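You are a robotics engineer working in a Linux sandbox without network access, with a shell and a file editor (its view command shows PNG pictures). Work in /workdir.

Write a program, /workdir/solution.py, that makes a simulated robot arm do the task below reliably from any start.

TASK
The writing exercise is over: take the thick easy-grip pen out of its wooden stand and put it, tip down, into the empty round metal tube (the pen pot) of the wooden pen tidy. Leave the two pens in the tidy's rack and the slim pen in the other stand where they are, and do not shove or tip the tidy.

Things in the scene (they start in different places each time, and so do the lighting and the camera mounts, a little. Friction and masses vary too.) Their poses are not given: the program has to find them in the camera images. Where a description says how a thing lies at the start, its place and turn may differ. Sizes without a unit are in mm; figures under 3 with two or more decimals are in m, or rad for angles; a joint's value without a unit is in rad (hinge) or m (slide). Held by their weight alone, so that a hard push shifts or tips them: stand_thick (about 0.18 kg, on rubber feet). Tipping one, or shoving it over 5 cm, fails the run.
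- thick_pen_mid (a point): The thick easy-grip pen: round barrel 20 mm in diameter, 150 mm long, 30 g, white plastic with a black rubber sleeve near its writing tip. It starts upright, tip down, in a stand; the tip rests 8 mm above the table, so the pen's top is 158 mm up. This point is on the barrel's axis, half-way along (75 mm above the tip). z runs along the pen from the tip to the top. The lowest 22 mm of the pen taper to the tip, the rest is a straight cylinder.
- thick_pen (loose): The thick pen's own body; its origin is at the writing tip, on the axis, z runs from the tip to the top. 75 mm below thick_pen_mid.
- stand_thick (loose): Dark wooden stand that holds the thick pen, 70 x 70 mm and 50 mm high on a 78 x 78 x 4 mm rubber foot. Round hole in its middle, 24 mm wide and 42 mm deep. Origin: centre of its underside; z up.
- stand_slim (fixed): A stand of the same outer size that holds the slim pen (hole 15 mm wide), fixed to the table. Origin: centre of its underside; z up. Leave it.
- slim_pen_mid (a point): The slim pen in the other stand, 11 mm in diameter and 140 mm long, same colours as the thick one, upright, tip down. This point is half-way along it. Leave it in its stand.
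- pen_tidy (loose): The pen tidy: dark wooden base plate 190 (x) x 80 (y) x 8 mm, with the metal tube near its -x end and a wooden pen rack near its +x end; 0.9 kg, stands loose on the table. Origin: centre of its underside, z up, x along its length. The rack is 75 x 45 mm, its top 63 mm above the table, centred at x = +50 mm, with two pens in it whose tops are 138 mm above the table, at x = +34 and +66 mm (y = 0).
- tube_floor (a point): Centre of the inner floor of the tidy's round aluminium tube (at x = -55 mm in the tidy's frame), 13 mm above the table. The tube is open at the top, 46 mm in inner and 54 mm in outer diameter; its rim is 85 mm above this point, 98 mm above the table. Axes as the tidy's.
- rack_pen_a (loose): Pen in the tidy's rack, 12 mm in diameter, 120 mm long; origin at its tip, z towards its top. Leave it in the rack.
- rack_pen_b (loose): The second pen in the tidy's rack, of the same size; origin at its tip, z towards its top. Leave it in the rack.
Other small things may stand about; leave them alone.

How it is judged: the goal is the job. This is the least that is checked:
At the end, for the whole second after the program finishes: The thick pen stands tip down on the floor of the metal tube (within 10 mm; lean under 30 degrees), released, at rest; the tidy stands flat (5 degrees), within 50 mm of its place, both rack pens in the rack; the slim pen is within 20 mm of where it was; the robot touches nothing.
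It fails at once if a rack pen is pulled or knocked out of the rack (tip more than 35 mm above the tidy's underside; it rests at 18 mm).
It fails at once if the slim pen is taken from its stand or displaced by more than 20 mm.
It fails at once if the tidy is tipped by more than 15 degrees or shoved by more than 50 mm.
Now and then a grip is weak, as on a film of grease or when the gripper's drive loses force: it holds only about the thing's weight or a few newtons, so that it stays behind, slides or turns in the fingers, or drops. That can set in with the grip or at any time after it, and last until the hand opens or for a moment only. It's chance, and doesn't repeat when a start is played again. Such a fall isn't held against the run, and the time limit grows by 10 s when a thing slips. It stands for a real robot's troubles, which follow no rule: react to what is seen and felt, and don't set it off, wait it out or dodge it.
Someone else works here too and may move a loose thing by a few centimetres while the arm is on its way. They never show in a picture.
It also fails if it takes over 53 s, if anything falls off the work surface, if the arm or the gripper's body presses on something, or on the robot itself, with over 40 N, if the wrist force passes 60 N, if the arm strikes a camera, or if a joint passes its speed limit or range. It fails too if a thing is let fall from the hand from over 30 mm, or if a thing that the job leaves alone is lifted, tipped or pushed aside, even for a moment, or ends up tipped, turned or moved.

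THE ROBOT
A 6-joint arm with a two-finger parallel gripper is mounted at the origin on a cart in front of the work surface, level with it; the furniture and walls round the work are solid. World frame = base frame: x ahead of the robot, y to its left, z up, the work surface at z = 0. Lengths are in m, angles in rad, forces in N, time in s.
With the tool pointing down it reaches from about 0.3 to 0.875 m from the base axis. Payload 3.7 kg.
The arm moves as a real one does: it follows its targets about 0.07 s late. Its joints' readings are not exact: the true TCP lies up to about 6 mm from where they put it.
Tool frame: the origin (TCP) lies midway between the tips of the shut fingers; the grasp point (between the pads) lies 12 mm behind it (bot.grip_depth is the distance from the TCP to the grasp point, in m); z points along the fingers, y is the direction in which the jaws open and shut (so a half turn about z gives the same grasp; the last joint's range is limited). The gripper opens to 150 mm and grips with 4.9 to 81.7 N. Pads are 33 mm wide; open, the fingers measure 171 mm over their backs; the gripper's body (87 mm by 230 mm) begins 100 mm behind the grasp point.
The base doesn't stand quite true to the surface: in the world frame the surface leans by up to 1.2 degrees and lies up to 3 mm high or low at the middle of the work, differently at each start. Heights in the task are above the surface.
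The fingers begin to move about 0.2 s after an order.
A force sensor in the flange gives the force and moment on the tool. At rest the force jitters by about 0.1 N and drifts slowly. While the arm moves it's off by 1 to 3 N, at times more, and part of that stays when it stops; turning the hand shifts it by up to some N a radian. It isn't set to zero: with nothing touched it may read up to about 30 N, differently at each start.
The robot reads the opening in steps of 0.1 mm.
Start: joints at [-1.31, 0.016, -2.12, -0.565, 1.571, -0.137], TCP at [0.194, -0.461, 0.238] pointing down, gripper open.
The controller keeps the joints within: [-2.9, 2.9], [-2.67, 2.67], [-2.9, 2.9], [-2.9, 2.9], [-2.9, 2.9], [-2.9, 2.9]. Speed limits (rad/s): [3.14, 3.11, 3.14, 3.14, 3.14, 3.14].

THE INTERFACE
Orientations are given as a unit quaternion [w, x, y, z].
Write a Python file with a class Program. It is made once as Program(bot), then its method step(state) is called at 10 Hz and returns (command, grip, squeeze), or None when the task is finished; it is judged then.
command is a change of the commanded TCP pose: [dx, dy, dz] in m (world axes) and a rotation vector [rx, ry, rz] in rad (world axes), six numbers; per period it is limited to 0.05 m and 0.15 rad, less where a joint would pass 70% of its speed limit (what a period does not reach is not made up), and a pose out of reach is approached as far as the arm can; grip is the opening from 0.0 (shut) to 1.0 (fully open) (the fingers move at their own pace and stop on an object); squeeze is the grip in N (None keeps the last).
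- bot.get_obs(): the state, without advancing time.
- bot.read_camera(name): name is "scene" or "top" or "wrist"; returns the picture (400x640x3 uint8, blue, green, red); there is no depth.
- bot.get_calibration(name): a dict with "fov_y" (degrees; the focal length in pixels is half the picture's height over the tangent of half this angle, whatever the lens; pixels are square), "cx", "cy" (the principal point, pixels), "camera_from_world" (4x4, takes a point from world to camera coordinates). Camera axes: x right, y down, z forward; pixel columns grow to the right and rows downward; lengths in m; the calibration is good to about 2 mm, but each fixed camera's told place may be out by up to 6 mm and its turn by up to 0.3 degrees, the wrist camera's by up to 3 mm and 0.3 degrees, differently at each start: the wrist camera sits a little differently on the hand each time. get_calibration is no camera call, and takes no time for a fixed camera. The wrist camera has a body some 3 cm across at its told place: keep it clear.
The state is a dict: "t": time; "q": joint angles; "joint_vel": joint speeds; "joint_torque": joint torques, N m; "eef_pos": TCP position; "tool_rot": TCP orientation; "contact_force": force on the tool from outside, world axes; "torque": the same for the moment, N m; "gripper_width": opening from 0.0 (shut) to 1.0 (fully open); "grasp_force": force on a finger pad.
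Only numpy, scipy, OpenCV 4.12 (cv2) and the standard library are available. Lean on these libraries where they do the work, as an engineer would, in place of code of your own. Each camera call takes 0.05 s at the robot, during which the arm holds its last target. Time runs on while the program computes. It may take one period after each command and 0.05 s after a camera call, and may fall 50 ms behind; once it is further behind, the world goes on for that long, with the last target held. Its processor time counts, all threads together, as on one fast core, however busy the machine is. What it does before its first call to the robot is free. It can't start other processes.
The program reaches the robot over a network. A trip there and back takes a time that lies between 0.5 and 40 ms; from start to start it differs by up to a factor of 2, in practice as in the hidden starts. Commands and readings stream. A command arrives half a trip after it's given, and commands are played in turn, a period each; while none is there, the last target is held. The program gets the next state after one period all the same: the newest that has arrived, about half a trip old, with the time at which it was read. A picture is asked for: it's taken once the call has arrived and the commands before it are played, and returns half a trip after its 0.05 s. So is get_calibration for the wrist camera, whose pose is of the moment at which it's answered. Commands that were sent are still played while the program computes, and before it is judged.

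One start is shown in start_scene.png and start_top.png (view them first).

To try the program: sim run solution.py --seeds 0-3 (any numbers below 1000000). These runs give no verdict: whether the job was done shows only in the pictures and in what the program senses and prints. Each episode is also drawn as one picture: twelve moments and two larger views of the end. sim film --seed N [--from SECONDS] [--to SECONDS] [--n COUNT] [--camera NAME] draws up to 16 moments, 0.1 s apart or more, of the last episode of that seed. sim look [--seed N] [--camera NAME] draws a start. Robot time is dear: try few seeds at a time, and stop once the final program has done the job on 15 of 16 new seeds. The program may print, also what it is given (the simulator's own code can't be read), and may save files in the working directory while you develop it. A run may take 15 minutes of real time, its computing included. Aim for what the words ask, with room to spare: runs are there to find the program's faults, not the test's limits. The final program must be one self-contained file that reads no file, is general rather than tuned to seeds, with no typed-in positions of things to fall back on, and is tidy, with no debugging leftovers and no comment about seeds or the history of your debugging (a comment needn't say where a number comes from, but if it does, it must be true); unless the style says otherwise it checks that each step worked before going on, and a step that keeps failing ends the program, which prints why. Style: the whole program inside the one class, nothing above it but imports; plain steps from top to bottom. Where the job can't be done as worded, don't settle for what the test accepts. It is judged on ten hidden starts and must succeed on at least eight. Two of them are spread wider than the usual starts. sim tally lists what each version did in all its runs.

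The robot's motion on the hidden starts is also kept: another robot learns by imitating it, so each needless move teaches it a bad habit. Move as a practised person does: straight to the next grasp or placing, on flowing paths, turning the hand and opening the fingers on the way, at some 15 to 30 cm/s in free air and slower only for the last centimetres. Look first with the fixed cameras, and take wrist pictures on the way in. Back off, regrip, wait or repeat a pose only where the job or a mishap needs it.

```bash
cd /workdir; ls -la; sim --help; nproc; python3 -c "import cv2,scipy,numpy;print(cv2.__version__,scipy.__version__,numpy.__version__)"
```

View /workdir/start_scene.png

View /workdir/start_top.png

```text
total 672
drwxr-xr-x  3 agent agent   4096 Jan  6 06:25 .
drwxr-xr-x 23 root  root    4096 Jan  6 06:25 ..
drwxr-xr-x  2 agent agent   4096 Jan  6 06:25 pics
-rw-r--r--  1 agent agent 386363 Jan  1  1970 start_scene.png
-rw-r--r--  1 agent agent 283660 Jan  1  1970 start_top.png
usage: sim [-h] {run,look,film,tally} ...

positional arguments:
  {run,look,film,tally}

options:
  -h, --help            show this help message and exit
4
4.12.0 1.16.1 2.3.5
```

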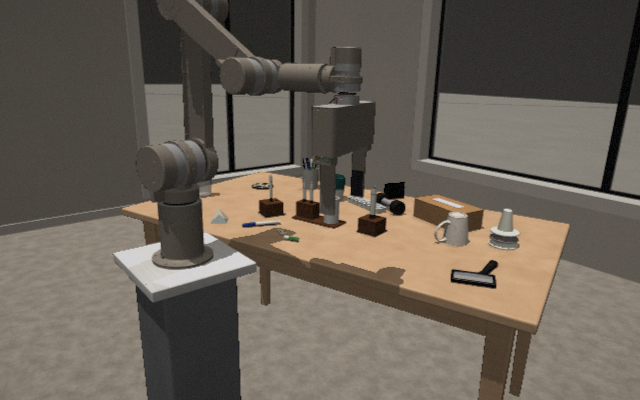

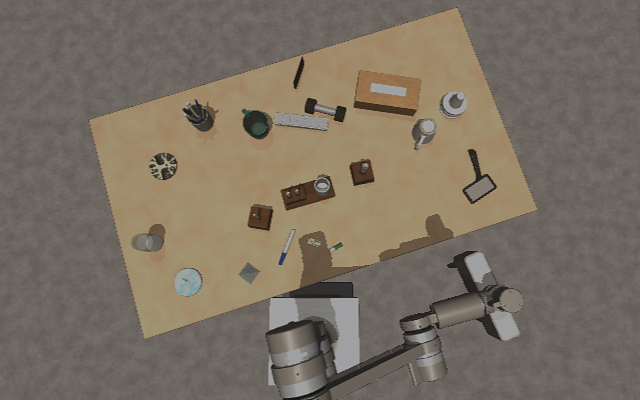

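```bash
cd /workdir; for c in run look film tally; do sim $c --help; done; for s in 0 1 2 3; do sim look --seed $s --camera top; done; sim look --seed 0 --camera wrist; ls pics
```

```text
usage: sim run [-h] [--seeds SEEDS] [--film] program

positional arguments:
  program

options:
  -h, --help     show this help message and exit
  --seeds SEEDS
  --film
usage: sim look [-h] [--seed SEED] [--camera CAMERA]

options:
  -h, --help       show this help message and exit
  --seed SEED
  --camera CAMERA
usage: sim film [-h] [--seed SEED] [--from START] [--to STOP] [--n N]
                [--camera CAMERA]

options:
  -h, --help       show this help message and exit
  --seed SEED
  --from START
  --to STOP
  --n N
  --camera CAMERA
usage: sim tally [-h] [program]

positional arguments:
  program

options:
  -h, --help  show this help message and exit
picture: /workdir/pics/look_1.png
picture: /workdir/pics/look_2.png
picture: /workdir/pics/look_3.png
picture: /workdir/pics/look_4.png
picture: /workdir/pics/look_5.png
look_1.png
look_2.png
look_3.png
look_4.png
look_5.png
```

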